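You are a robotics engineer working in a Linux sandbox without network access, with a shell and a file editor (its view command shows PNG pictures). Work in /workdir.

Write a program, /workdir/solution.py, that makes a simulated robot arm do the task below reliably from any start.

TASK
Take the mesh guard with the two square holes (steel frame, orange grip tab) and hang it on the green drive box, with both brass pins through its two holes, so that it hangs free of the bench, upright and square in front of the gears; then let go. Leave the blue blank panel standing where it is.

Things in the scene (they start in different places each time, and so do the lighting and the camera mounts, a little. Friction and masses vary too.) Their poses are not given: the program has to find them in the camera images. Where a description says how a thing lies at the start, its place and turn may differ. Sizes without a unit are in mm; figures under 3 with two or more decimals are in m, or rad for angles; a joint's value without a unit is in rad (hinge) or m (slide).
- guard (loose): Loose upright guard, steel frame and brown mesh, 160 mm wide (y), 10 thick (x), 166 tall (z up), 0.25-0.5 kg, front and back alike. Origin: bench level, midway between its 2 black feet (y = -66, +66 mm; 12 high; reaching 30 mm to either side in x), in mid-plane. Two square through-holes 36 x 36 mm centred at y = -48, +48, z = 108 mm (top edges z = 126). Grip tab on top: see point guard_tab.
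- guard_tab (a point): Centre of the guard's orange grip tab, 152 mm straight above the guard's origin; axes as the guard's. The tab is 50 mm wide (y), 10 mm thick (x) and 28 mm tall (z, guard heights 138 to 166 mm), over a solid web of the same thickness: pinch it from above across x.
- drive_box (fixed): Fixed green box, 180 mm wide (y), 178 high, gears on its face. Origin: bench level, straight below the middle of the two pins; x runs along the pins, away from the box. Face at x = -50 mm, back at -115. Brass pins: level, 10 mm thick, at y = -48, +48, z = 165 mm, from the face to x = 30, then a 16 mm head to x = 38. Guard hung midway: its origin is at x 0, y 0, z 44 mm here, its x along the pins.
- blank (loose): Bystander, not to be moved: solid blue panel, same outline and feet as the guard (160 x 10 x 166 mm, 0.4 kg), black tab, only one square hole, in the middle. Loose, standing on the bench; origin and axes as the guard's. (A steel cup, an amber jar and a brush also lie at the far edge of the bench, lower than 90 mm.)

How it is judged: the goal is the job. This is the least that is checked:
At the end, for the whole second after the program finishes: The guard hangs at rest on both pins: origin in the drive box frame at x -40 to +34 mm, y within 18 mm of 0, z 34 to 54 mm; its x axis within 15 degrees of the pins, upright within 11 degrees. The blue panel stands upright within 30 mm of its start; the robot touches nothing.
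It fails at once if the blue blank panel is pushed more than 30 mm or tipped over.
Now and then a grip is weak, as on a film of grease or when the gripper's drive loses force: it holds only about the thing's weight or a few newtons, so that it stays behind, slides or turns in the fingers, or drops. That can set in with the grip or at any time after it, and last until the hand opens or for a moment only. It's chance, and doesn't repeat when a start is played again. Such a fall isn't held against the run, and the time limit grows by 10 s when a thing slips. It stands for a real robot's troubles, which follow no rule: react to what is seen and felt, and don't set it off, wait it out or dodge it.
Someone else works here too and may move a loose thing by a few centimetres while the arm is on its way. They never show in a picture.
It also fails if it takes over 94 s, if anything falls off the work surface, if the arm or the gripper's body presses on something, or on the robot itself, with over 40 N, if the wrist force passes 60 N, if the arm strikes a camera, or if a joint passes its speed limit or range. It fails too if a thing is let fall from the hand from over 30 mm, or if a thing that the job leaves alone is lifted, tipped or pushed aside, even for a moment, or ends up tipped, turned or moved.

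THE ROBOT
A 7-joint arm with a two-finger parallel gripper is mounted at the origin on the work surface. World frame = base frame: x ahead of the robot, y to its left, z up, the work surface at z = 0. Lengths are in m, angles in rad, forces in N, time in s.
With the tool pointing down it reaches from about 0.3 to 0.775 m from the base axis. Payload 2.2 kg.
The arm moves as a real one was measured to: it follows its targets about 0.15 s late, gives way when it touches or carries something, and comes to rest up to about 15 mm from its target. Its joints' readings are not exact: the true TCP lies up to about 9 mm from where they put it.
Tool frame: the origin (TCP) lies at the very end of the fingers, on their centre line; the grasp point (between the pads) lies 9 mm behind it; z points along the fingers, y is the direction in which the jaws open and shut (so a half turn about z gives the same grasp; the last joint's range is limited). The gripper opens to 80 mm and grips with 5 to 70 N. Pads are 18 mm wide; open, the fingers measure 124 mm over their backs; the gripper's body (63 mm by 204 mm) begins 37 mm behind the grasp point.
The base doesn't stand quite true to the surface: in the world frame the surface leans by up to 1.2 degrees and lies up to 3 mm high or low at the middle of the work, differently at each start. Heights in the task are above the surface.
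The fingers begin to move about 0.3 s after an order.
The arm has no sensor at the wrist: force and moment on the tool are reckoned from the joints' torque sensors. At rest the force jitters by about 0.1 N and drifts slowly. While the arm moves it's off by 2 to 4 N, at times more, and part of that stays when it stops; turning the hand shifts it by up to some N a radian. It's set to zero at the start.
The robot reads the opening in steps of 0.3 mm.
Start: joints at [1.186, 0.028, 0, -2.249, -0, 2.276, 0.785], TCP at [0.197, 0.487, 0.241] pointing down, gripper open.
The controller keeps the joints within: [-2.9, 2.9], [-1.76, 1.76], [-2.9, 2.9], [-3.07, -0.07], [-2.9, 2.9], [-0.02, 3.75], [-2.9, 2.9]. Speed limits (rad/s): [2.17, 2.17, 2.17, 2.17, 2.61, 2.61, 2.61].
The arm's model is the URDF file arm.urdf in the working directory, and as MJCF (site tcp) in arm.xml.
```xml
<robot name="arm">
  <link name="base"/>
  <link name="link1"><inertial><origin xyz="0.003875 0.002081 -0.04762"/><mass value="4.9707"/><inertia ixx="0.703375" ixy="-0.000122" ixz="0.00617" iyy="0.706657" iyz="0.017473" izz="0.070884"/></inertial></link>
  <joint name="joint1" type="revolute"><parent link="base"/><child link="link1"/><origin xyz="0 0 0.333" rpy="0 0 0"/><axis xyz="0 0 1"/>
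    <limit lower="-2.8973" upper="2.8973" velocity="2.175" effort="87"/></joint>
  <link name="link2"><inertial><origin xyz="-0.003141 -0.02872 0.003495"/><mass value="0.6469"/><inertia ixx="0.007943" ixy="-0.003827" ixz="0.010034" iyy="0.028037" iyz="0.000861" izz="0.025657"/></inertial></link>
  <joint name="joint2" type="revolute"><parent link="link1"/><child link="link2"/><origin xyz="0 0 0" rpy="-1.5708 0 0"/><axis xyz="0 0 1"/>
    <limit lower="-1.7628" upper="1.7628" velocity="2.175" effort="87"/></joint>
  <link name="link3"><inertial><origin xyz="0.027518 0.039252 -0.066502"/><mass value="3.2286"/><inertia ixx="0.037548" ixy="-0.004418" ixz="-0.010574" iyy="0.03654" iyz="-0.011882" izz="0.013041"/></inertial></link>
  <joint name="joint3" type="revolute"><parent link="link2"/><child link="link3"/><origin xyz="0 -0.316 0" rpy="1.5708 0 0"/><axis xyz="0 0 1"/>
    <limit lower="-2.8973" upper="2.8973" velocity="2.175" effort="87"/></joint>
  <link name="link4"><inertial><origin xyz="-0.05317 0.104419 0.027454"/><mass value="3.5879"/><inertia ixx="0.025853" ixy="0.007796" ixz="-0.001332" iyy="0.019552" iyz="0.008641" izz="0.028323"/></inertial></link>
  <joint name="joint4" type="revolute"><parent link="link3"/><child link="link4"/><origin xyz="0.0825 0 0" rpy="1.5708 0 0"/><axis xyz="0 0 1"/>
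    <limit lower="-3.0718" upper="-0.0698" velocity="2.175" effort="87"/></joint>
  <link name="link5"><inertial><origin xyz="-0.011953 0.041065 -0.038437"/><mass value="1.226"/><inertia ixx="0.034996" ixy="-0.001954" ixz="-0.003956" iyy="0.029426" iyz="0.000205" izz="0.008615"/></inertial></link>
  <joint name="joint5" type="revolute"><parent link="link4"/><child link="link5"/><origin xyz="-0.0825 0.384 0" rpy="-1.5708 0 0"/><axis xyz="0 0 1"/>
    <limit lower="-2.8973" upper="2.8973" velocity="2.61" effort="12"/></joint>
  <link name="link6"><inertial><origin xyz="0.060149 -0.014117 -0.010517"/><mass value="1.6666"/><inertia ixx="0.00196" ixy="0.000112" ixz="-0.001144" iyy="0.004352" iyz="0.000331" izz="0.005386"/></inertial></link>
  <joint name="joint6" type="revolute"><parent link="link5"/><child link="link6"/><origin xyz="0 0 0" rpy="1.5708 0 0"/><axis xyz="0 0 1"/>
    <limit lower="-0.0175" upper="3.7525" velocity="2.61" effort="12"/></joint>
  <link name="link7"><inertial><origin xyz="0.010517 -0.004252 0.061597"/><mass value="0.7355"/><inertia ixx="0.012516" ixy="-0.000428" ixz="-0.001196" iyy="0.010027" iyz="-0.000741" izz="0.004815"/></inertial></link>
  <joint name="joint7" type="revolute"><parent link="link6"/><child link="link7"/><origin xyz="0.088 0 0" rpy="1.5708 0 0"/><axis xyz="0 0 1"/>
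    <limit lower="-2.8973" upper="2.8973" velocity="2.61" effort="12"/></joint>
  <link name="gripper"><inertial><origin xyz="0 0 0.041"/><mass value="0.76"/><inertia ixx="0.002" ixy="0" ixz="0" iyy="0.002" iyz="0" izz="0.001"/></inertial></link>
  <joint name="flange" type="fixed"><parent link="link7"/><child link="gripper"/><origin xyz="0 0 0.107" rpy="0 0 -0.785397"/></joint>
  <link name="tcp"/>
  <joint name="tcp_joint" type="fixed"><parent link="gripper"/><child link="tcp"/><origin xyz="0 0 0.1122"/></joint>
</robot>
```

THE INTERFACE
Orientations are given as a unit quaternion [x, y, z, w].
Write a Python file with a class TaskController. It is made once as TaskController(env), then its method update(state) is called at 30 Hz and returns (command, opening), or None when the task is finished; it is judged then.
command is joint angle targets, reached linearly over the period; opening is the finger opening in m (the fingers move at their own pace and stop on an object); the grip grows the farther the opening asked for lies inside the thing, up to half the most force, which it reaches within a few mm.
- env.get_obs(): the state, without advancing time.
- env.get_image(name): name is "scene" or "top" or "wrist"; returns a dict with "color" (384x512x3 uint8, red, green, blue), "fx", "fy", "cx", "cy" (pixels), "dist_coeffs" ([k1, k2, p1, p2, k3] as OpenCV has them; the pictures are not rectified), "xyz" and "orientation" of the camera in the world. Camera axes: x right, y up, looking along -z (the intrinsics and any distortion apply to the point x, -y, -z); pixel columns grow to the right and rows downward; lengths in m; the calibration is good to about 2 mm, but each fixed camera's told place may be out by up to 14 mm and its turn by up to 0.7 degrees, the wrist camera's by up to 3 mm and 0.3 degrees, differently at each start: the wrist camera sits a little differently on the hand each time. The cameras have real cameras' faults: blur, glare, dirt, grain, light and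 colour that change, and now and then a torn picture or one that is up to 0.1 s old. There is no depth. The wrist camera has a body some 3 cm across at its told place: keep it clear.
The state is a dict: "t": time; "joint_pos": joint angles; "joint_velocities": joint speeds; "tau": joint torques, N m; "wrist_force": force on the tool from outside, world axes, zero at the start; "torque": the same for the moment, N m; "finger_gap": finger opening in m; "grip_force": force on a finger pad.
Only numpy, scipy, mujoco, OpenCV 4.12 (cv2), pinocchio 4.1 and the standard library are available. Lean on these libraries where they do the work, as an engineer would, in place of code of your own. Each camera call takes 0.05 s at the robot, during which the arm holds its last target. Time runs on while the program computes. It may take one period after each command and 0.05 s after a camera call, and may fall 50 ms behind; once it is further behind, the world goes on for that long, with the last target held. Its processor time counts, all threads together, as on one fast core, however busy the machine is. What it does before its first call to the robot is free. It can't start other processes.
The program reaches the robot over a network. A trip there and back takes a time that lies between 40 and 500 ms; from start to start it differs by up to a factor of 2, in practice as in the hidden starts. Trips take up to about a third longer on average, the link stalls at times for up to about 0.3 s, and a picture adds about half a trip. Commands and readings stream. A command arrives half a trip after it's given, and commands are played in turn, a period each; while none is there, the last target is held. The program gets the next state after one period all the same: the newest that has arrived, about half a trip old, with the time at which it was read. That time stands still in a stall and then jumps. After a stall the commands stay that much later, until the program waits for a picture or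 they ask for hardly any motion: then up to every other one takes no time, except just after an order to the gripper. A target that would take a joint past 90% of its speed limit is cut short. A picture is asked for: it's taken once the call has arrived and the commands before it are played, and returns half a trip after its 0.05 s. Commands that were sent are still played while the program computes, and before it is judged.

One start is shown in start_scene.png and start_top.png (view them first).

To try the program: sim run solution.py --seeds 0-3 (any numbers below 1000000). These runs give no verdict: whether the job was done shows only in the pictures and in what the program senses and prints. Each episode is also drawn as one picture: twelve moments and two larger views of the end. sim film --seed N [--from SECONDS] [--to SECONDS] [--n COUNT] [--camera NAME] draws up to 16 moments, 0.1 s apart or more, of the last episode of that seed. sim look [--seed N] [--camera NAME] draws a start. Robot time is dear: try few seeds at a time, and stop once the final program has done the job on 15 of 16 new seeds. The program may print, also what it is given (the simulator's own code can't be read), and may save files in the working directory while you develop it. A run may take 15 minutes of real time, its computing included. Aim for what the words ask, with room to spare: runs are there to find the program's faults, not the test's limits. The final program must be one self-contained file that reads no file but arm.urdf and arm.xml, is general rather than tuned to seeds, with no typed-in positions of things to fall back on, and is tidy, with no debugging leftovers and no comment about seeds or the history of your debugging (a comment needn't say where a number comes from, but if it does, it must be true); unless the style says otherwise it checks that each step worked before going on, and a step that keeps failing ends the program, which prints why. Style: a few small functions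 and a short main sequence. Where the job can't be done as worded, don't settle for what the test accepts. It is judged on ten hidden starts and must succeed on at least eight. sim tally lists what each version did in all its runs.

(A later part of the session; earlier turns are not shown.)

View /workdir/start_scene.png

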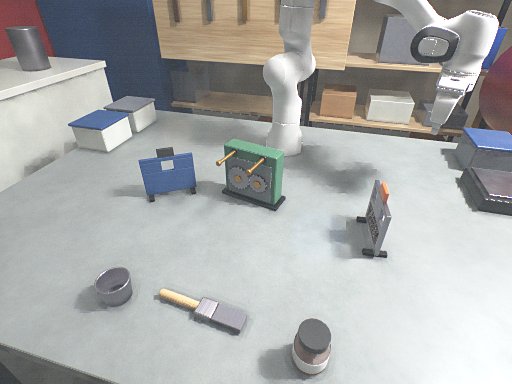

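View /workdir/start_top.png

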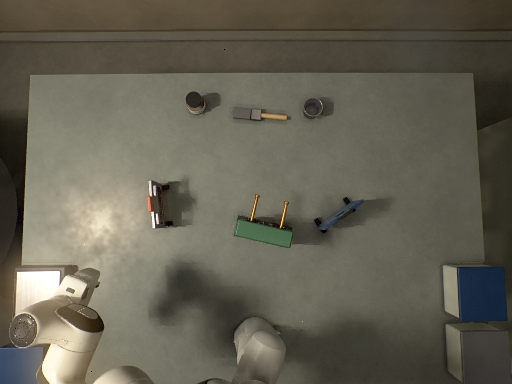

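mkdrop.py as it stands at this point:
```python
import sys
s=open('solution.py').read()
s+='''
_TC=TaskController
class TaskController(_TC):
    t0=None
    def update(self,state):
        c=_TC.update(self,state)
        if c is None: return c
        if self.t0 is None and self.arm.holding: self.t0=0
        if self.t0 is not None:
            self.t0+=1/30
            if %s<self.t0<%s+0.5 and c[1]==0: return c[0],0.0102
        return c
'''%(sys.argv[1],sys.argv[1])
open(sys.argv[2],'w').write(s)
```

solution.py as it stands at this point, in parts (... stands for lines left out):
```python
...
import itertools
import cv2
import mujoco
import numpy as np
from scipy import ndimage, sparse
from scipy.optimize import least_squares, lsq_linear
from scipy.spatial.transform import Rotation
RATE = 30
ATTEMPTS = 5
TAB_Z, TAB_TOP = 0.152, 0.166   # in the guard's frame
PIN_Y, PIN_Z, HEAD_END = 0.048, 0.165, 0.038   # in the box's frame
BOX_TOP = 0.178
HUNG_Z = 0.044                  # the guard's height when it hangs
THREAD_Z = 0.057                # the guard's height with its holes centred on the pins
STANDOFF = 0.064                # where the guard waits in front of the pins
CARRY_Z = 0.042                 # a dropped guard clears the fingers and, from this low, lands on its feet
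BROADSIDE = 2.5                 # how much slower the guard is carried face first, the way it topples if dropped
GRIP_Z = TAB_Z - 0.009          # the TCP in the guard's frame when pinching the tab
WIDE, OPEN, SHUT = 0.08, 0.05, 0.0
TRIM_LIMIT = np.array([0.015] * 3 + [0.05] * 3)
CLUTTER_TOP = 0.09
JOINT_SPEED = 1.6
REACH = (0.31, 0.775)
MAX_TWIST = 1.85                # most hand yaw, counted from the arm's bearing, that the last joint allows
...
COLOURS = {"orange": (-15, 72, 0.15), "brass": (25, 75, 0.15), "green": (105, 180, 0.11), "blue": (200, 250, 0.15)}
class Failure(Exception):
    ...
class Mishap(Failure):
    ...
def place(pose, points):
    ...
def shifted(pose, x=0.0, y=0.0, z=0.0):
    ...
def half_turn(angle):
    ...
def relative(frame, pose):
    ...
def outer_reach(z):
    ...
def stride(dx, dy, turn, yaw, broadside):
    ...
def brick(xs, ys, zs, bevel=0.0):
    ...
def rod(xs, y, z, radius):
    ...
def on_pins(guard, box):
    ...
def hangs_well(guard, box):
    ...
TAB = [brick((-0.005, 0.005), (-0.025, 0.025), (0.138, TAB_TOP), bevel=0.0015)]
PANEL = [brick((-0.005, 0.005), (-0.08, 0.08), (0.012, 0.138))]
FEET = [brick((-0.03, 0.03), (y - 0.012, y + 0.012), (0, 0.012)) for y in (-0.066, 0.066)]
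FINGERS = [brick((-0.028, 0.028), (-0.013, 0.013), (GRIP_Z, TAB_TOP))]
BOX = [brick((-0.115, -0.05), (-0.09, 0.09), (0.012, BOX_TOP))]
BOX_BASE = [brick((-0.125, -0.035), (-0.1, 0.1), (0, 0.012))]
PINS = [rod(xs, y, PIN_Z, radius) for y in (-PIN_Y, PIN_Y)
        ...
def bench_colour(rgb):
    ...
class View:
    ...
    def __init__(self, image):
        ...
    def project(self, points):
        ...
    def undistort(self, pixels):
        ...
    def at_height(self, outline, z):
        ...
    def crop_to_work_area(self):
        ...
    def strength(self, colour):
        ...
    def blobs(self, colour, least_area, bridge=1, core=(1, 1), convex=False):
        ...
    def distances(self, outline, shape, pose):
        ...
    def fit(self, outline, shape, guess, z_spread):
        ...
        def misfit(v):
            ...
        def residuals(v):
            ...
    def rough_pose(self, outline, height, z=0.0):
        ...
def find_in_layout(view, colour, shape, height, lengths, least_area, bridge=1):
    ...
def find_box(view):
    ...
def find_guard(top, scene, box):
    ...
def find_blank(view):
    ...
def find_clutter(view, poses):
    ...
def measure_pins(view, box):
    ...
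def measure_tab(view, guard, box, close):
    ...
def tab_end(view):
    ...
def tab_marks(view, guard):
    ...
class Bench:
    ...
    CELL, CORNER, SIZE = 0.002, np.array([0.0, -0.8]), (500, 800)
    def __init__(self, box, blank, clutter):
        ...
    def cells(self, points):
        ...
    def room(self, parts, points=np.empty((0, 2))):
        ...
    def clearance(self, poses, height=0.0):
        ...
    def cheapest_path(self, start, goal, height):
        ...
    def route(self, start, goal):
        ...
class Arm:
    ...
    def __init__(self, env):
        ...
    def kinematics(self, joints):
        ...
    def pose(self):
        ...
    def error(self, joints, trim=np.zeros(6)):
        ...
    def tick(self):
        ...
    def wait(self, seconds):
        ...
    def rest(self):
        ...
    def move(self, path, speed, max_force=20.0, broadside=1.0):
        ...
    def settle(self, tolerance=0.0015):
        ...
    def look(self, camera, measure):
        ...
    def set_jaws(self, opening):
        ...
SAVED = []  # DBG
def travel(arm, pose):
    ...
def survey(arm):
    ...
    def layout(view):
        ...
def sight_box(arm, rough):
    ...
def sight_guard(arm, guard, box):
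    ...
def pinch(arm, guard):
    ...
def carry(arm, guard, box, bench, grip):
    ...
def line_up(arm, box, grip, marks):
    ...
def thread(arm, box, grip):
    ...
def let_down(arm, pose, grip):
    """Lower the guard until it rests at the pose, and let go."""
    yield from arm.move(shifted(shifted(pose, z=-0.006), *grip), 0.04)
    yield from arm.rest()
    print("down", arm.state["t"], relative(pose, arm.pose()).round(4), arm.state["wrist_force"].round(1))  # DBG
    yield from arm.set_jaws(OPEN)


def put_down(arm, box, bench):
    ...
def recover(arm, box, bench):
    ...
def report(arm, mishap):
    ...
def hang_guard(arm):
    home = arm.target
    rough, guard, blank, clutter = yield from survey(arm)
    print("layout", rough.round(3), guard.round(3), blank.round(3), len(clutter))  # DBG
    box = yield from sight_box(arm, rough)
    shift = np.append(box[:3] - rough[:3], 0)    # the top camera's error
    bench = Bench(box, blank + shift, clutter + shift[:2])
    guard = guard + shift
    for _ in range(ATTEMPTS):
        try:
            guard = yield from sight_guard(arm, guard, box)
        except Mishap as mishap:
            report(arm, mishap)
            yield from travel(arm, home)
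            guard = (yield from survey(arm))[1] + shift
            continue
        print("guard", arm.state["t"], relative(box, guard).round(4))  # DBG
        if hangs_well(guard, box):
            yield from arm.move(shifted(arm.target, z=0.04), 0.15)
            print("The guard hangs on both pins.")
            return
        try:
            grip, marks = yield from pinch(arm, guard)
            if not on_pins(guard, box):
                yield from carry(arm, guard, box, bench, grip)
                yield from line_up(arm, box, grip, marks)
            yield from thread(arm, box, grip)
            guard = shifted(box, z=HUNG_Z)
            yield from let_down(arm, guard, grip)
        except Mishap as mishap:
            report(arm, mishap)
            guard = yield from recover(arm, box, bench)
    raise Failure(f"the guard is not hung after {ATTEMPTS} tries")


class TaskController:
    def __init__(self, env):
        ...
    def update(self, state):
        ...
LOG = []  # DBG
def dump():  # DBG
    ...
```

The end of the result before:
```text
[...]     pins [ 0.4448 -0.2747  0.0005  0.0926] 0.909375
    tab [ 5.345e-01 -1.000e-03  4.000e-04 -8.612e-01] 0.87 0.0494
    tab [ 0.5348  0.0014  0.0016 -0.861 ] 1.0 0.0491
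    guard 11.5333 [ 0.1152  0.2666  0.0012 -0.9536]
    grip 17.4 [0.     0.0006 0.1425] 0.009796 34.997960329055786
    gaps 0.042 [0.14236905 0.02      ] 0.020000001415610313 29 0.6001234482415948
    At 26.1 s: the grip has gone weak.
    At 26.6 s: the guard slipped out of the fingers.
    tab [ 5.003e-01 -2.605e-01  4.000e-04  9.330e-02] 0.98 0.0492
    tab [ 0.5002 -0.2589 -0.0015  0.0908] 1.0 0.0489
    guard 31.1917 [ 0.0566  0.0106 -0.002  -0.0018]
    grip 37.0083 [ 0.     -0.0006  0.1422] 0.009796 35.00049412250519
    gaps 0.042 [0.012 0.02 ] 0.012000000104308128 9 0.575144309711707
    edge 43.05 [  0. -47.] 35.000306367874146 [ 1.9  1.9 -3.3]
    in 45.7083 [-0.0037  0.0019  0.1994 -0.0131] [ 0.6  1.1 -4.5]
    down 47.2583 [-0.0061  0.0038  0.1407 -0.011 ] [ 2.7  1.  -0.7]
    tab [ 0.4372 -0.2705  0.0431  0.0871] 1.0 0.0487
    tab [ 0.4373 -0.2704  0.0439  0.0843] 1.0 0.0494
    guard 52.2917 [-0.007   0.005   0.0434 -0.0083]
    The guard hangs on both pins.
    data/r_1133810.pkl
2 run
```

```bash
cd /workdir; python3 - <<'E'
s=open('solution.py').read()
def rep(a,b):
    global s
    assert a in s,a
    s=s.replace(a,b)
rep("z=-0.006), *grip), 0.04)","z=-0.006), *grip), 0.04, max_force=30)")
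rep('''            print("The guard hangs on both pins.")
''','''            x, y, z, turn = relative(box, guard)
            print(f"The guard hangs at x {1e3 * x:.0f}, y {1e3 * y:.0f}, z {1e3 * z:.0f} mm in the box's frame, "
                  f"turned {np.degrees(turn):.1f} degrees.")
''')
open('solution.py','w').write(s)
open('bump.py','w').write(s+'''
_p=pinch; _n=[]
def pinch(arm,guard):
    g,m=yield from _p(arm,guard)
    if not _n: g=g+[0,0.017,0]; _n.append(1)
    return g,m
''')
E
python3 mkdrop.py 0.0 drop_a.py;  sim run drop_a.py --seeds 35 | grep -v 'settle\|drawn\|marks';  sim run bump.py --seeds 32 | grep -v 'settle\|drawn\|marks'; grep -v '# DBG' solution.py
```

```text
seed 35: ran (54.58 s, 0.07 s of it while the program computed)
  peaks (forces smoothed over 0.04 s; joint_speed as a share of its limit): {'wrist_N': 3.94, 'joint_speed': 0.47}; upsets: ['guard was moved 22 mm at 8.2 s']
  printed:
    layout [0.425 0.058 0.    0.309] [ 0.605 -0.18  -0.    -1.043] [ 0.496  0.263  0.    -0.673] 1581
    pins [0.4327 0.0524 0.0022 0.3047] 0.934640522875817
    tab [ 0.6084 -0.21    0.0021 -1.0756] 1.0 0.0518
    tab [ 6.0820e-01 -2.0860e-01 -5.0000e-04 -1.0642e+00] 1.0 0.0481
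    guard 11.825 [ 0.0892 -0.3017 -0.0027 -1.3689]
    grip 18.3583 [-0.     -0.      0.1423] 0.009796 34.99798536300659
    gaps 0.042 [0.09626978 0.0195752 ] 0.019575200974941254 30 0.6430177438928684
    At 19.3 s: the grip has gone weak.
    At 19.8 s: the guard slipped out of the fingers.
    tab [ 0.6094 -0.2139  0.0022 -1.073 ] 0.9 0.0498
    tab [ 6.1080e-01 -2.1190e-01 -1.0000e-03 -1.0587e+00] 1.0 0.048
    guard 25.1 [ 0.0907 -0.3056 -0.0032 -1.3634]
    grip 31.6917 [-0.     -0.      0.1423] 0.009796 34.99022841453552
    gaps 0.042 [0.09187599 0.0195752 ] 0.019575200974941254 30 0.6465445323802731
    edge 43.15 [  0. -48.] 34.99135136604309 [ 1.5  3.  -3.4]
    in 46.0667 [-0.0026  0.0023  0.2007 -0.0164] [ 2.3  1.6 -2.2]
    down 47.85 [-0.0069  0.0031  0.1419 -0.0164] [ 2.8  2.  -2.9]
    tab [0.4261 0.053  0.046  0.2861] 1.0 0.0488
    guard 51.95 [-0.0061  0.0025  0.0438 -0.0186]
    The guard hangs at x -6, y 2, z 44 mm in the box's frame, turned -1.1 degrees.
    data/r_1151645.pkl
1 run
seed 32: ran (80.94 s, 0.37 s of it while the program computed)
  peaks (forces smoothed over 0.04 s; joint_speed as a share of its limit): {'wrist_N': 18.95, 'joint_speed': 0.47}
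  printed:
    layout [ 0.499 -0.371  0.    -0.128] [ 0.442 -0.023 -0.    -0.739] [0.487 0.331 0.    0.003] 3426
    pins [ 0.4989 -0.399   0.0077 -0.1438] 0.9825174825174825
    tab [ 0.4485 -0.0494  0.0077 -0.7544] 0.95 0.0492
    tab [ 0.4486 -0.0475  0.0056 -0.7476] 1.0 0.0476
    guard 12.0167 [-0.1002  0.3407 -0.0021 -0.6037]
    grip 16.9333 [-0.     -0.0016  0.1424] 0.009796 34.624736309051514
    gaps 0.042 [0.159969 0.02    ] 0.020000001415610313 35 0.7208791292568303
    edge 27.075 [  0.  -48.2] 34.5747309923172 [-1.4 -0.5 -2.3]
    At 28.8 s: the hand or the guard ran into something.
    At 30.4 s: the hand or the guard ran into something.
    At 35.6 s: the wrist camera does not show the guard standing or hanging.
    At 48.3 s: the wrist camera does not show the guard standing or hanging.
    At 60.9 s: the wrist camera does not show the guard standing or hanging.
    At 73.6 s: the wrist camera does not show the guard standing or hanging.
    Giving up: the guard is not hung after 5 tries.
    data/r_1154133.pkl
1 run
"""Hang the mesh guard on the two pins of the drive box.

The top camera gives a rough layout; the wrist camera then measures the pins and the guard's tab.
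The guard is pinched by its tab, carried low around the other things, slid over the pins and let down.

A pose is an array [x, y, z, yaw] of something upright. The hand's yaw is that of a guard between its jaws.
"""
import itertools

import cv2
import mujoco
import numpy as np
from scipy import ndimage, sparse
from scipy.optimize import least_squares, lsq_linear
from scipy.spatial.transform import Rotation

RATE = 30
ATTEMPTS = 5

TAB_Z, TAB_TOP = 0.152, 0.166   # in the guard's frame
PIN_Y, PIN_Z, HEAD_END = 0.048, 0.165, 0.038   # in the box's frame
BOX_TOP = 0.178
HUNG_Z = 0.044                  # the guard's height when it hangs
THREAD_Z = 0.057                # the guard's height with its holes centred on the pins
STANDOFF = 0.064                # where the guard waits in front of the pins
CARRY_Z = 0.042                 # a dropped guard clears the fingers and, from this low, lands on its feet
BROADSIDE = 2.5                 # how much slower the guard is carried face first, the way it topples if dropped
GRIP_Z = TAB_Z - 0.009          # the TCP in the guard's frame when pinching the tab
WIDE, OPEN, SHUT = 0.08, 0.05, 0.0
TRIM_LIMIT = np.array([0.015] * 3 + [0.05] * 3)
CLUTTER_TOP = 0.09
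JOINT_SPEED = 1.6
REACH = (0.31, 0.775)
MAX_TWIST = 1.85                # most hand yaw, counted from the arm's bearing, that the last joint allows

# Hue range (degrees) and least strength of each colour, with the bench balanced to grey.
# Orange reaches into the brass range because bright light turns the tab yellow.
COLOURS = {"orange": (-15, 72, 0.15), "brass": (25, 75, 0.15), "green": (105, 180, 0.11), "blue": (200, 250, 0.15)}


class Failure(Exception):
    """The job cannot go on."""


class Mishap(Failure):
    """A step did not work, but may be worth another try."""


# ---------------------------------------------------------------- geometry

def place(pose, points):
    """World coordinates of points given in the frame of a pose."""
    c, s = np.cos(pose[3]), np.sin(pose[3])
    return np.asarray(points) @ np.array([[c, s, 0], [-s, c, 0], [0, 0, 1]]) + pose[:3]


def shifted(pose, x=0.0, y=0.0, z=0.0):
    """The pose moved along its own axes."""
    return np.append(place(pose, [x, y, z]), pose[3])


def half_turn(angle):
    """The angle folded into +-90 degrees: front and back of the guard are alike."""
    return (angle + np.pi / 2) % np.pi - np.pi / 2


def relative(frame, pose):
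    """A pose as seen from a frame."""
    return np.append(place([0, 0, 0, -frame[3]], pose[:3] - frame[:3]), half_turn(pose[3] - frame[3]))


def outer_reach(z):
    """How far from the base axis the downward TCP gets at height z with the elbow still somewhat bent."""
    return 0.088 + np.sqrt(0.71 ** 2 - (z - 0.114) ** 2)


def stride(dx, dy, turn, yaw, broadside):
    """Length of a level step of the hand, with turning counted in and the face-first part weighted."""
    c, s = np.cos(yaw), np.sin(yaw)
    return np.sqrt((broadside * (c * dx + s * dy)) ** 2 + (c * dy - s * dx) ** 2 + (0.2 * turn) ** 2)


def brick(xs, ys, zs, bevel=0.0):
    """Corner points of a block with bevelled edges."""
    corners = np.array(list(itertools.product(xs, ys, zs)))
    inward = np.sign(corners.mean(0) - corners) * bevel
    return np.vstack([corners + inward * (1 - axis) for axis in np.eye(3)]) if bevel else corners


def rod(xs, y, z, radius):
    """Rim points of a cylinder along x."""
    turn = np.linspace(0, 2 * np.pi, 16, endpoint=False)
    return np.array([[x, y + radius * np.cos(a), z + radius * np.sin(a)] for x in xs for a in turn])


def on_pins(guard, box):
    x, y, z, _ = relative(box, guard)
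    return -0.05 < x < HEAD_END + 0.005 and abs(y) < 0.025 and abs(z - HUNG_Z) < 0.02


def hangs_well(guard, box):
    return np.all(np.abs(relative(shifted(box, z=HUNG_Z), guard)) < [0.022, 0.014, 0.009, 0.12])


# Shapes are lists of convex parts.
TAB = [brick((-0.005, 0.005), (-0.025, 0.025), (0.138, TAB_TOP), bevel=0.0015)]
PANEL = [brick((-0.005, 0.005), (-0.08, 0.08), (0.012, 0.138))]
FEET = [brick((-0.03, 0.03), (y - 0.012, y + 0.012), (0, 0.012)) for y in (-0.066, 0.066)]
FINGERS = [brick((-0.028, 0.028), (-0.013, 0.013), (GRIP_Z, TAB_TOP))]
BOX = [brick((-0.115, -0.05), (-0.09, 0.09), (0.012, BOX_TOP))]
BOX_BASE = [brick((-0.125, -0.035), (-0.1, 0.1), (0, 0.012))]
PINS = [rod(xs, y, PIN_Z, radius) for y in (-PIN_Y, PIN_Y)
        for xs, radius in (((-0.047, 0.03), 0.005), ((0.03, HEAD_END), 0.008))]


# ---------------------------------------------------------------- vision

def bench_colour(rgb):
    """The usual colour in a picture, leaving out the green box, which may fill much of it."""
    samples = rgb[50:-80:4, 30:-30:4].reshape(-1, 3) + 1
    greenness = 2 * samples[:, 1] / (samples[:, 0] + samples[:, 2])
    samples = samples[greenness < np.percentile(greenness, 25) + 0.12]
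    brightness = samples.mean(axis=1, keepdims=True)
    return np.median(samples / brightness, axis=0) * np.median(brightness)


class View:
    """One picture with its camera model."""

    def __init__(self, image):
        self.matrix = np.array([[image["fx"], 0, image["cx"]], [0, image["fy"], image["cy"]], [0, 0, 1]])
        self.distortion = np.asarray(image["dist_coeffs"], float)
        self.position = np.array(image["xyz"], float)
        self.axes = Rotation.from_quat(image["orientation"]).as_matrix() * [1, -1, -1]
        self.rgb = cv2.GaussianBlur(image["color"].astype(np.float32), (0, 0), 0.8)
        hue, saturation, value = cv2.split(cv2.cvtColor(self.rgb / bench_colour(self.rgb), cv2.COLOR_RGB2HSV))
        self.hue = (hue + 60) % 360 - 60
        self.saturation = saturation * value / (value + 0.3)    # played down where it is dark and noisy
        self.area = np.ones(hue.shape, bool)

    def project(self, points):
        """Undistorted pixels, counted from the optical axis, of world points."""
        local = (points - self.position) @ self.axes
        return self.matrix[0, 0] * local[:, :2] / np.maximum(local[:, 2:], 0.01)

    def undistort(self, pixels):
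        pixels = np.asarray(pixels, float).reshape(-1, 1, 2)
        return self.matrix[0, 0] * cv2.undistortPoints(pixels, self.matrix, self.distortion)[:, 0]

    def at_height(self, outline, z):
        """Where the rays through undistorted pixels meet the level z."""
        rays = np.column_stack([outline, np.full(len(outline), self.matrix[0, 0])]) @ self.axes.T
        return self.position + rays * ((z - self.position[2]) / rays[:, 2:])

    def crop_to_work_area(self):
        """Ignore colours outside the part of the bench that the arm can reach in front of it."""
        rows, columns = np.mgrid[2:self.hue.shape[0]:4, 2:self.hue.shape[1]:4]
        x, y, _ = self.at_height(self.undistort(np.dstack([columns, rows])), 0.14).T
        inside = (np.hypot(x, y) < REACH[1]) & (np.abs(np.arctan2(y, x)) < 1.1)
        self.area = np.kron(inside.reshape(rows.shape), np.ones((4, 4), bool))

    def strength(self, colour):
        low, high, _ = COLOURS[colour]
        return self.saturation * (self.area & (self.hue > low) & (self.hue < high))

    def blobs(self, colour, least_area, bridge=1, core=(1, 1), convex=False):
        """Outlines of the patches of a colour, the largest, strongest and reddest first.

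        Gaps of up to bridge pixels are closed; parts too thin to hold a core of rows by columns are cut off.
        """
        _, high, floor = COLOURS[colour]
        strength = self.strength(colour)
        mask = ndimage.binary_opening(strength > floor, np.ones((2, 2)))
        kernel = np.ones((bridge, bridge), np.uint8)
        _, labels, stats, _ = cv2.connectedComponentsWithStats(cv2.dilate(mask.astype(np.uint8), kernel))
        found = []
        for label in 1 + np.argsort(-stats[1:, cv2.CC_STAT_AREA])[:12]:
            patch = mask & (labels == label)
            patch &= strength > 0.5 * np.percentile(strength[patch], 80)
            solid = cv2.morphologyEx(patch.astype(np.uint8), cv2.MORPH_CLOSE, kernel)
            solid = cv2.morphologyEx(solid, cv2.MORPH_OPEN, np.ones(core, np.uint8))
            if solid.sum() < least_area:
                continue
            if convex:
                cv2.fillConvexPoly(solid, cv2.convexHull(cv2.findNonZero(solid)), 1)
            contour = max(cv2.findContours(solid, cv2.RETR_EXTERNAL, cv2.CHAIN_APPROX_NONE)[0], key=len)[:, 0]
            contour = contour[np.all((contour > 2) & (contour < np.array(mask.shape[::-1]) - 4), axis=1)]
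            if len(contour) > 8:
                found.append((np.sum(strength[patch] ** 3 * (high - self.hue[patch]) ** 4), self.undistort(contour)))
        return [outline for _, outline in sorted(found, key=lambda item: -item[0])]

    def distances(self, outline, shape, pose):
        """Signed distances, in pixels, from outline points to the silhouette of a shape."""
        result = np.full(len(outline), np.inf)
        for part in shape:
            pixels = self.project(place(pose, part))
            hull = pixels[cv2.convexHull(pixels.astype(np.float32), returnPoints=False)[:, 0]]
            sides = np.roll(hull, -1, axis=0) - hull
            normals = sides[:, ::-1] * [1, -1] / (np.linalg.norm(sides, axis=1, keepdims=True) + 1e-12)
            result = np.minimum(result, (outline @ normals.T - np.sum(hull * normals, axis=1)).max(axis=1))
        return result

    def fit(self, outline, shape, guess, z_spread):
        """The pose near the guess whose silhouette matches the outline, and the share of the outline matched."""
        outline = outline[::1 + len(outline) // 400]

        def misfit(v):
            return self.distances(outline, shape, v[:4]) - v[4]   # v[4]: how far blur swells the outline

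        def residuals(v):
            return np.append(misfit(v), [(v[2] - guess[2]) / z_spread, v[4]])

        v = np.append(guess, 0.0)
        for loss, scale in (("soft_l1", 3.0), ("cauchy", 1.5)):
            v = least_squares(residuals, v, loss=loss, f_scale=scale, x_scale=[1e-3, 1e-3, 1e-3, 1e-2, 1],
                              max_nfev=20, ftol=1e-4).x
        v[4] = np.clip(v[4], -2.5, 2.5)
        return v[:4], np.mean(np.abs(misfit(v)) < 2.0)

    def rough_pose(self, outline, height, z=0.0):
        """A pose at level z for an outline that lies height above it and is longest along y, and that length."""
        points = self.at_height(outline, z + height)[:, :2]
        centre, (a, b), degrees = cv2.minAreaRect(points.astype(np.float32))
        return np.array([*centre, z, half_turn(np.radians(degrees) + (np.pi / 2 if a > b else 0))]), max(a, b)


def find_in_layout(view, colour, shape, height, lengths, least_area, bridge=1):
    """Pose of the best patch of a colour that has a fitting length, seen from the top camera."""
    for outline in view.blobs(colour, least_area, bridge, convex=True):
        pose, length = view.rough_pose(outline, height)
        if lengths[0] < length < lengths[1]:
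            return view.fit(outline, shape, pose, z_spread=1e-4)[0]
    raise Mishap(f"the top camera shows nothing {colour} of the right size")


def find_box(view):
    """Pose of the box from the top camera; the side with the brass on it is the front."""
    centre = find_in_layout(view, "green", [BOX[0] - BOX[0].mean(0) * [1, 0, 0]], BOX_TOP, (0.14, 0.27), 300, 3)
    brass = view.at_height(np.vstack(view.blobs("brass", 12) or [np.empty((0, 2))]), PIN_Z)
    sides = [shifted(centre + [0, 0, 0, turn], x=-BOX[0][:, 0].mean()) for turn in (0, np.pi)]
    near = [np.linalg.norm(brass - place(pose, [0, 0, PIN_Z]), axis=1) < 0.075 for pose in sides]
    front = np.argmax([np.sum(points) for points in near])
    if near[front].sum() < 30:
        raise Mishap("the top camera shows no pins on the box")
    box = view.fit(view.project(brass[near[front]]), PINS, sides[front], z_spread=1e-4)[0]
    return np.append(box[:3], (box[3] + np.pi) % (2 * np.pi) - np.pi)


def find_guard(top, scene, box):
    """Pose of the guard from an orange patch in the top picture that the scene camera sees at the tab's height too."""
< truncated lines 296-439 >
...]) - 0.003, 0.001)
                    and np.hypot(flat[:, 0], flat[:, 1]).max() < outer_reach(height + GRIP_Z) + 0.005):
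                return np.insert(flat, 2, np.linspace(start[2], goal[2], len(flat)) + height, axis=1)
        raise Failure("there is no free way to the front of the pins")


# ---------------------------------------------------------------- arm

class Arm:
    """Motions of the downward-pointing hand. They are generators that yield one command a period."""

    def __init__(self, env):
        self.env = env
        self.model = mujoco.MjModel.from_xml_path("arm.xml")
        self.data = mujoco.MjData(self.model)
        self.limits = self.model.jnt_range + [0.05, -0.05]
        self.limits[3, 1] = -0.6    # short of the stretched elbow
        self.state = env.get_obs()
        self.joints = np.array(self.state["joint_pos"])
        self.target = self.pose()
        self.trim = np.zeros(6)     # added to the target to make up for friction and sag
        self.opening = WIDE
        self.trip = 0.5             # time there and back over the network
        self.holding = False        # while set, losing the guard is a mishap
        self.least_grip = 0.0       # and so is a grip weaker than this

    def kinematics(self, joints):
        self.data.qpos[:] = joints
        mujoco.mj_kinematics(self.model, self.data)
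        mujoco.mj_comPos(self.model, self.data)
        return self.data.site_xpos[0].copy(), self.data.site_xmat[0].reshape(3, 3).copy()

    def pose(self):
        """The hand's pose by the joint readings."""
        position, axes = self.kinematics(self.state["joint_pos"])
        return np.append(position, np.arctan2(axes[1, 1], axes[0, 1]))

    def error(self, joints, trim=np.zeros(6)):
        """Shift and turn from the hand at these joint angles to the target."""
        position, axes = self.kinematics(joints)
        wanted = Rotation.from_rotvec(trim[3:]) * Rotation.from_euler("xz", [np.pi, self.target[3] + np.pi / 2])
        turn = Rotation.from_matrix(wanted.as_matrix() @ axes.T).as_rotvec()
        return np.append(self.target[:3] + trim[:3] - position, turn)

    def tick(self):
        """Command the target for one period. The third joint stays put, which keeps the elbow up."""
        jacobian, free = np.zeros((6, 7)), [0, 1, 3, 4, 5, 6]
        lowest = np.maximum(self.joints - JOINT_SPEED / RATE, self.limits[:, 0])
        highest = np.minimum(self.joints + JOINT_SPEED / RATE, self.limits[:, 1])
        self.joints = self.joints.copy()
        for _ in range(2):
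            error = self.error(self.joints, self.trim)
            mujoco.mj_jacSite(self.model, self.data, jacobian[:3], jacobian[3:], 0)
            bounds = (lowest - self.joints)[free], (highest - self.joints)[free]
            self.joints[free] += lsq_linear(jacobian[:, free], error, bounds, method="bvls").x
        yield self.joints, self.opening
        if self.holding and self.state["finger_gap"] < 0.005:
            self.holding = False
            raise Mishap("the guard slipped out of the fingers")
        if self.holding and self.state["grip_force"] < self.least_grip:
            self.least_grip = 0.0
            raise Mishap("the grip has gone weak")

    def wait(self, seconds):
        for _ in range(round(seconds * RATE)):
            yield from self.tick()

    def rest(self):
        """Wait until the commands sent have been played and the arm stands still."""
        earliest = self.state["t"] + 1.2 * self.trip + 0.2
        for _ in range(3 * RATE):
            yield from self.tick()
            if self.state["t"] > earliest and np.abs(self.state["joint_velocities"]).max() < 0.02:
                return

    def move(self, path, speed, max_force=20.0, broadside=1.0):
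        """Go through one pose or several, starting and stopping gently. Stops and backs off on touching something."""
        path = np.vstack([self.target, path])
        dx, dy, dz, turn = np.diff(path, axis=0).T
        along = np.append(0, np.cumsum(np.hypot(stride(dx, dy, turn, path[1:, 3], broadside), dz) + 1e-9))
        if along[-1] < 0.001:
            return
        pace = np.convolve(np.ones(1 + int(along[-1] / speed * RATE)), np.hanning(round(0.4 * RATE + 30 * speed)))
        start_force, passed = np.array(self.state["wrist_force"]), [self.target]
        for distance in np.cumsum(pace) / pace.sum() * along[-1]:
            self.target = np.array([np.interp(distance, along, column) for column in path.T])
            passed.append(self.target)
            yield from self.tick()
            if np.linalg.norm(self.state["wrist_force"] - start_force) > max_force:
                for self.target in passed[:-round((self.trip + 0.5) * RATE):-2]:
                    yield from self.tick()
                raise Mishap("the hand or the guard ran into something")

    def settle(self, tolerance=0.0015):
        """Trim the command until the joint readings put the hand on its target."""
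        for tries_left in (3, 2, 1, 0):
            yield from self.rest()
            error = self.error(self.state["joint_pos"])
            miss = max(np.linalg.norm(error[:3]), np.abs(error[3:]).max() / 12)
            if miss < (tolerance if tries_left else 0.004):
                return
            for _ in range(6):
                self.trim = np.clip(self.trim + 0.8 * error / 6, -TRIM_LIMIT, TRIM_LIMIT)
                yield from self.tick()
        raise Mishap("the hand does not come to its target")

    def look(self, camera, measure):
        """What measure makes of a picture taken at rest; a bad picture is taken again."""
        yield from self.wait(0.4)
        for retries in (2, 1, 0):
            asked = self.env.get_obs()["t"]
            image = self.env.get_image(camera)
            self.state = self.env.get_obs()
            self.trip = min(self.trip, (self.state["t"] - asked) / 1.3)
            try:
                return measure(View(image))
            except Mishap:
                if not retries:
                    raise
            yield from self.wait(0.1)

    def set_jaws(self, opening):
        """Open or shut the jaws and wait until they stand still."""
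        self.opening, self.holding = opening, False
        earliest, gaps = self.state["t"] + self.trip + 0.45, []
        for _ in range(3 * RATE):
            yield from self.tick()
            gaps.append((self.state["t"], self.state["finger_gap"]))
            recent = [gap for t, gap in gaps if t > self.state["t"] - 0.15]
            arrived = abs(recent[-1] - opening) < 0.002 or self.state["grip_force"] > 2
            if self.state["t"] > earliest and np.ptp(recent) < 0.0007 and arrived:
                return




# ---------------------------------------------------------------- the job

def travel(arm, pose):
    """Take the empty hand to a pose, above everything on the bench."""
    level = max(BOX_TOP + 0.07, pose[2])
    if arm.target[2] < level - 0.02:
        yield from arm.move([*arm.target[:2], level, arm.target[3]], 0.2)
    ends = np.array([arm.target, pose])
    bearing, radius = np.arctan2(ends[:, 1], ends[:, 0]), np.hypot(ends[:, 0], ends[:, 1])
    bearing, radius, z, yaw = np.linspace(*np.column_stack([bearing, radius, [arm.target[2], level], ends[:, 3]]), 20).T
    yield from arm.move(np.column_stack([radius * np.cos(bearing), radius * np.sin(bearing), z, yaw]), 0.35)


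def survey(arm):
    """Rough poses of box, guard and blank, and points on the clutter, from the top camera."""
    def layout(view):
        view.crop_to_work_area()
        box = find_box(view)
        poses = [box, find_guard(view, scene, box), find_blank(view)]
        return *poses, find_clutter(view, poses)

    scene = yield from arm.look("scene", lambda view: view)
    scene.crop_to_work_area()
    return (yield from arm.look("top", layout))


def sight_box(arm, rough):
    """Measure the pins with the hand turned as it will be when it hangs the guard."""
    arm.opening = WIDE
    yield from travel(arm, shifted(rough, -0.03, -0.03, PIN_Z + 0.11))
    return (yield from arm.look("wrist", lambda view: measure_pins(view, rough)))


def sight_guard(arm, guard, box):
    """Measure the guard with the wrist camera straight above the tab, where the tab's shaded sides are hidden."""
    if np.linalg.norm(arm.target[:2] - guard[:2]) > 0.01 or arm.target[2] > guard[2] + TAB_TOP:
        guard = np.append(guard[:3], box[3] + half_turn(guard[3] - box[3]))
        if guard[3] - np.arctan2(guard[1], guard[0]) > MAX_TWIST:
            guard[3] -= np.pi
        yield from travel(arm, shifted(guard, y=-0.03, z=TAB_TOP + 0.1))
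        guard = yield from arm.look("wrist", lambda view: measure_tab(view, guard, box, close=False))
    arm.opening = OPEN
    for _ in range(4):
        above = shifted(guard, x=-0.004, y=-0.052, z=TAB_TOP + 0.03)
        yield from arm.move([[*arm.target[:2], max(arm.target[2], above[2]), arm.target[3]], above], 0.15)
        expected, guard = guard, (yield from arm.look("wrist", lambda view: measure_tab(view, guard, box, close=True)))
        if np.all(np.abs(relative(expected, guard)) < [0.007, 0.009, 0.015, 0.1]):
            return guard
    raise Mishap("the guard does not stay in one place")


def pinch(arm, guard):
    """Grip the tab. Returns the TCP in the guard's frame and the tab's marks in the wrist picture."""
    yield from arm.move(shifted(guard, z=TAB_TOP + 0.02), 0.12)
    yield from arm.move(shifted(guard, z=GRIP_Z), 0.06, max_force=10)
    yield from arm.settle(0.002)
    marks = yield from arm.look("wrist", lambda view: tab_marks(view, guard))
    grip = relative(guard, arm.pose())[:3] * [0, 1, 1]
    yield from arm.set_jaws(SHUT)
    if not 0.007 < arm.state["finger_gap"] < 0.013:
        raise Mishap("the fingers did not shut on the tab")
    arm.holding, arm.least_grip = True, 12.0
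    return grip, marks


def carry(arm, guard, box, bench, grip):
    """Lift the guard off the bench and take it to the front of the pins."""
    front = shifted(box, x=STANDOFF)
    if bench.clearance(front[None, [0, 1, 3]], PIN_Z)[0] < 0.004:
        raise Failure("there is no room for the guard in front of the pins")
    pulled = guard + shifted(box, x=0.025) - box
    here, there = bench.clearance(np.array([guard, pulled])[:, [0, 1, 3]])
    if here < min(0.008, there):    # too close to the pins to go straight up
        yield from arm.move([shifted(shifted(pose, z=0.012), *grip) for pose in (guard, pulled)], 0.05, max_force=10)
        guard = pulled
    path = [shifted(pose, *grip) for pose in bench.route(guard, front)]
    yield from arm.move(path[0], 0.1)
    yield from arm.move(path, 0.17, max_force=14, broadside=BROADSIDE)
    yield from arm.move(shifted(shifted(front, z=THREAD_Z), *grip), 0.08, max_force=10)


def line_up(arm, box, grip, marks):
    """Bring the holes exactly in front of the pins and check that the guard still sits in the hand as it did."""
    yield from arm.move(shifted(shifted(box, x=HEAD_END + 0.018, z=THREAD_Z), *grip), 0.04, max_force=10)
    yield from arm.settle()
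    row = (yield from arm.look("wrist", tab_end))[1]
    if np.abs(row - marks[:, 1]).min() > 6:
        raise Mishap("the guard has shifted in the fingers")


def thread(arm, box, grip):
    """Slide the guard along the pins to their middle."""
    arm.least_grip = 0.0    # from here on the pins catch a guard that slips
    yield from arm.move(shifted(shifted(box, z=THREAD_Z), *grip), 0.035, max_force=9)
    yield from arm.rest()
    if relative(box, arm.pose())[0] > 0.012:
        raise Mishap("the guard did not go over the pins")


def let_down(arm, pose, grip):
    """Lower the guard until it rests at the pose, and let go."""
    yield from arm.move(shifted(shifted(pose, z=-0.006), *grip), 0.04, max_force=30)
    yield from arm.rest()
    yield from arm.set_jaws(OPEN)


def put_down(arm, box, bench):
    """Stand the guard on the bench where it is, but clear of the pins."""
    arm.least_grip = 0.0
    if np.linalg.norm(arm.target[:2] - box[:2]) < STANDOFF:
        yield from arm.move(shifted(box, x=STANDOFF + 0.005, z=arm.target[2] - box[2]), 0.035, max_force=12)
    if bench.clearance(arm.target[None, [0, 1, 3]])[0] <= 0:
        raise Failure("there is no room to put the guard down")
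    yield from let_down(arm, np.array([*arm.target[:2], box[2] + 0.004, arm.target[3]]), [0, 0, GRIP_Z])


def recover(arm, box, bench):
    """After a mishap: put the guard down if it is still held, and lift the open hand. Returns where to look for it."""
    if arm.holding:
        try:
            yield from put_down(arm, box, bench)
        except Mishap as mishap:
            report(arm, mishap)
    guard = shifted(arm.pose(), z=-GRIP_Z)
    guard[2] = box[2] + (HUNG_Z if on_pins(guard, box) else 0)
    if 0.005 < arm.state["finger_gap"] < OPEN - 0.005:
        yield from arm.set_jaws(OPEN)
    yield from arm.move([*arm.target[:2], max(arm.target[2], BOX_TOP + 0.08), arm.target[3]], 0.15)
    arm.opening, arm.trim = WIDE, np.zeros(6)
    return guard


def report(arm, mishap):
    print(f"At {arm.state['t']:.1f} s: {mishap}.")


def hang_guard(arm):
    home = arm.target
    rough, guard, blank, clutter = yield from survey(arm)
    box = yield from sight_box(arm, rough)
    shift = np.append(box[:3] - rough[:3], 0)    # the top camera's error
    bench = Bench(box, blank + shift, clutter + shift[:2])
    guard = guard + shift
    for _ in range(ATTEMPTS):
        try:
            guard = yield from sight_guard(arm, guard, box)
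        except Mishap as mishap:
            report(arm, mishap)
            yield from travel(arm, home)
            guard = (yield from survey(arm))[1] + shift
            continue
        if hangs_well(guard, box):
            yield from arm.move(shifted(arm.target, z=0.04), 0.15)
            x, y, z, turn = relative(box, guard)
            print(f"The guard hangs at x {1e3 * x:.0f}, y {1e3 * y:.0f}, z {1e3 * z:.0f} mm in the box's frame, "
                  f"turned {np.degrees(turn):.1f} degrees.")
            return
        try:
            grip, marks = yield from pinch(arm, guard)
            if not on_pins(guard, box):
                yield from carry(arm, guard, box, bench, grip)
                yield from line_up(arm, box, grip, marks)
            yield from thread(arm, box, grip)
            guard = shifted(box, z=HUNG_Z)
            yield from let_down(arm, guard, grip)
        except Mishap as mishap:
            report(arm, mishap)
            guard = yield from recover(arm, box, bench)
    raise Failure(f"the guard is not hung after {ATTEMPTS} tries")


class TaskController:
    def __init__(self, env):
        self.arm = Arm(env)
        self.job = hang_guard(self.arm)

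    def update(self, state):
        self.arm.state = state
        try:
            command = next(self.job, None)
        except Failure as failure:
            print(f"Giving up: {failure}.")
            command = None
        return command
```

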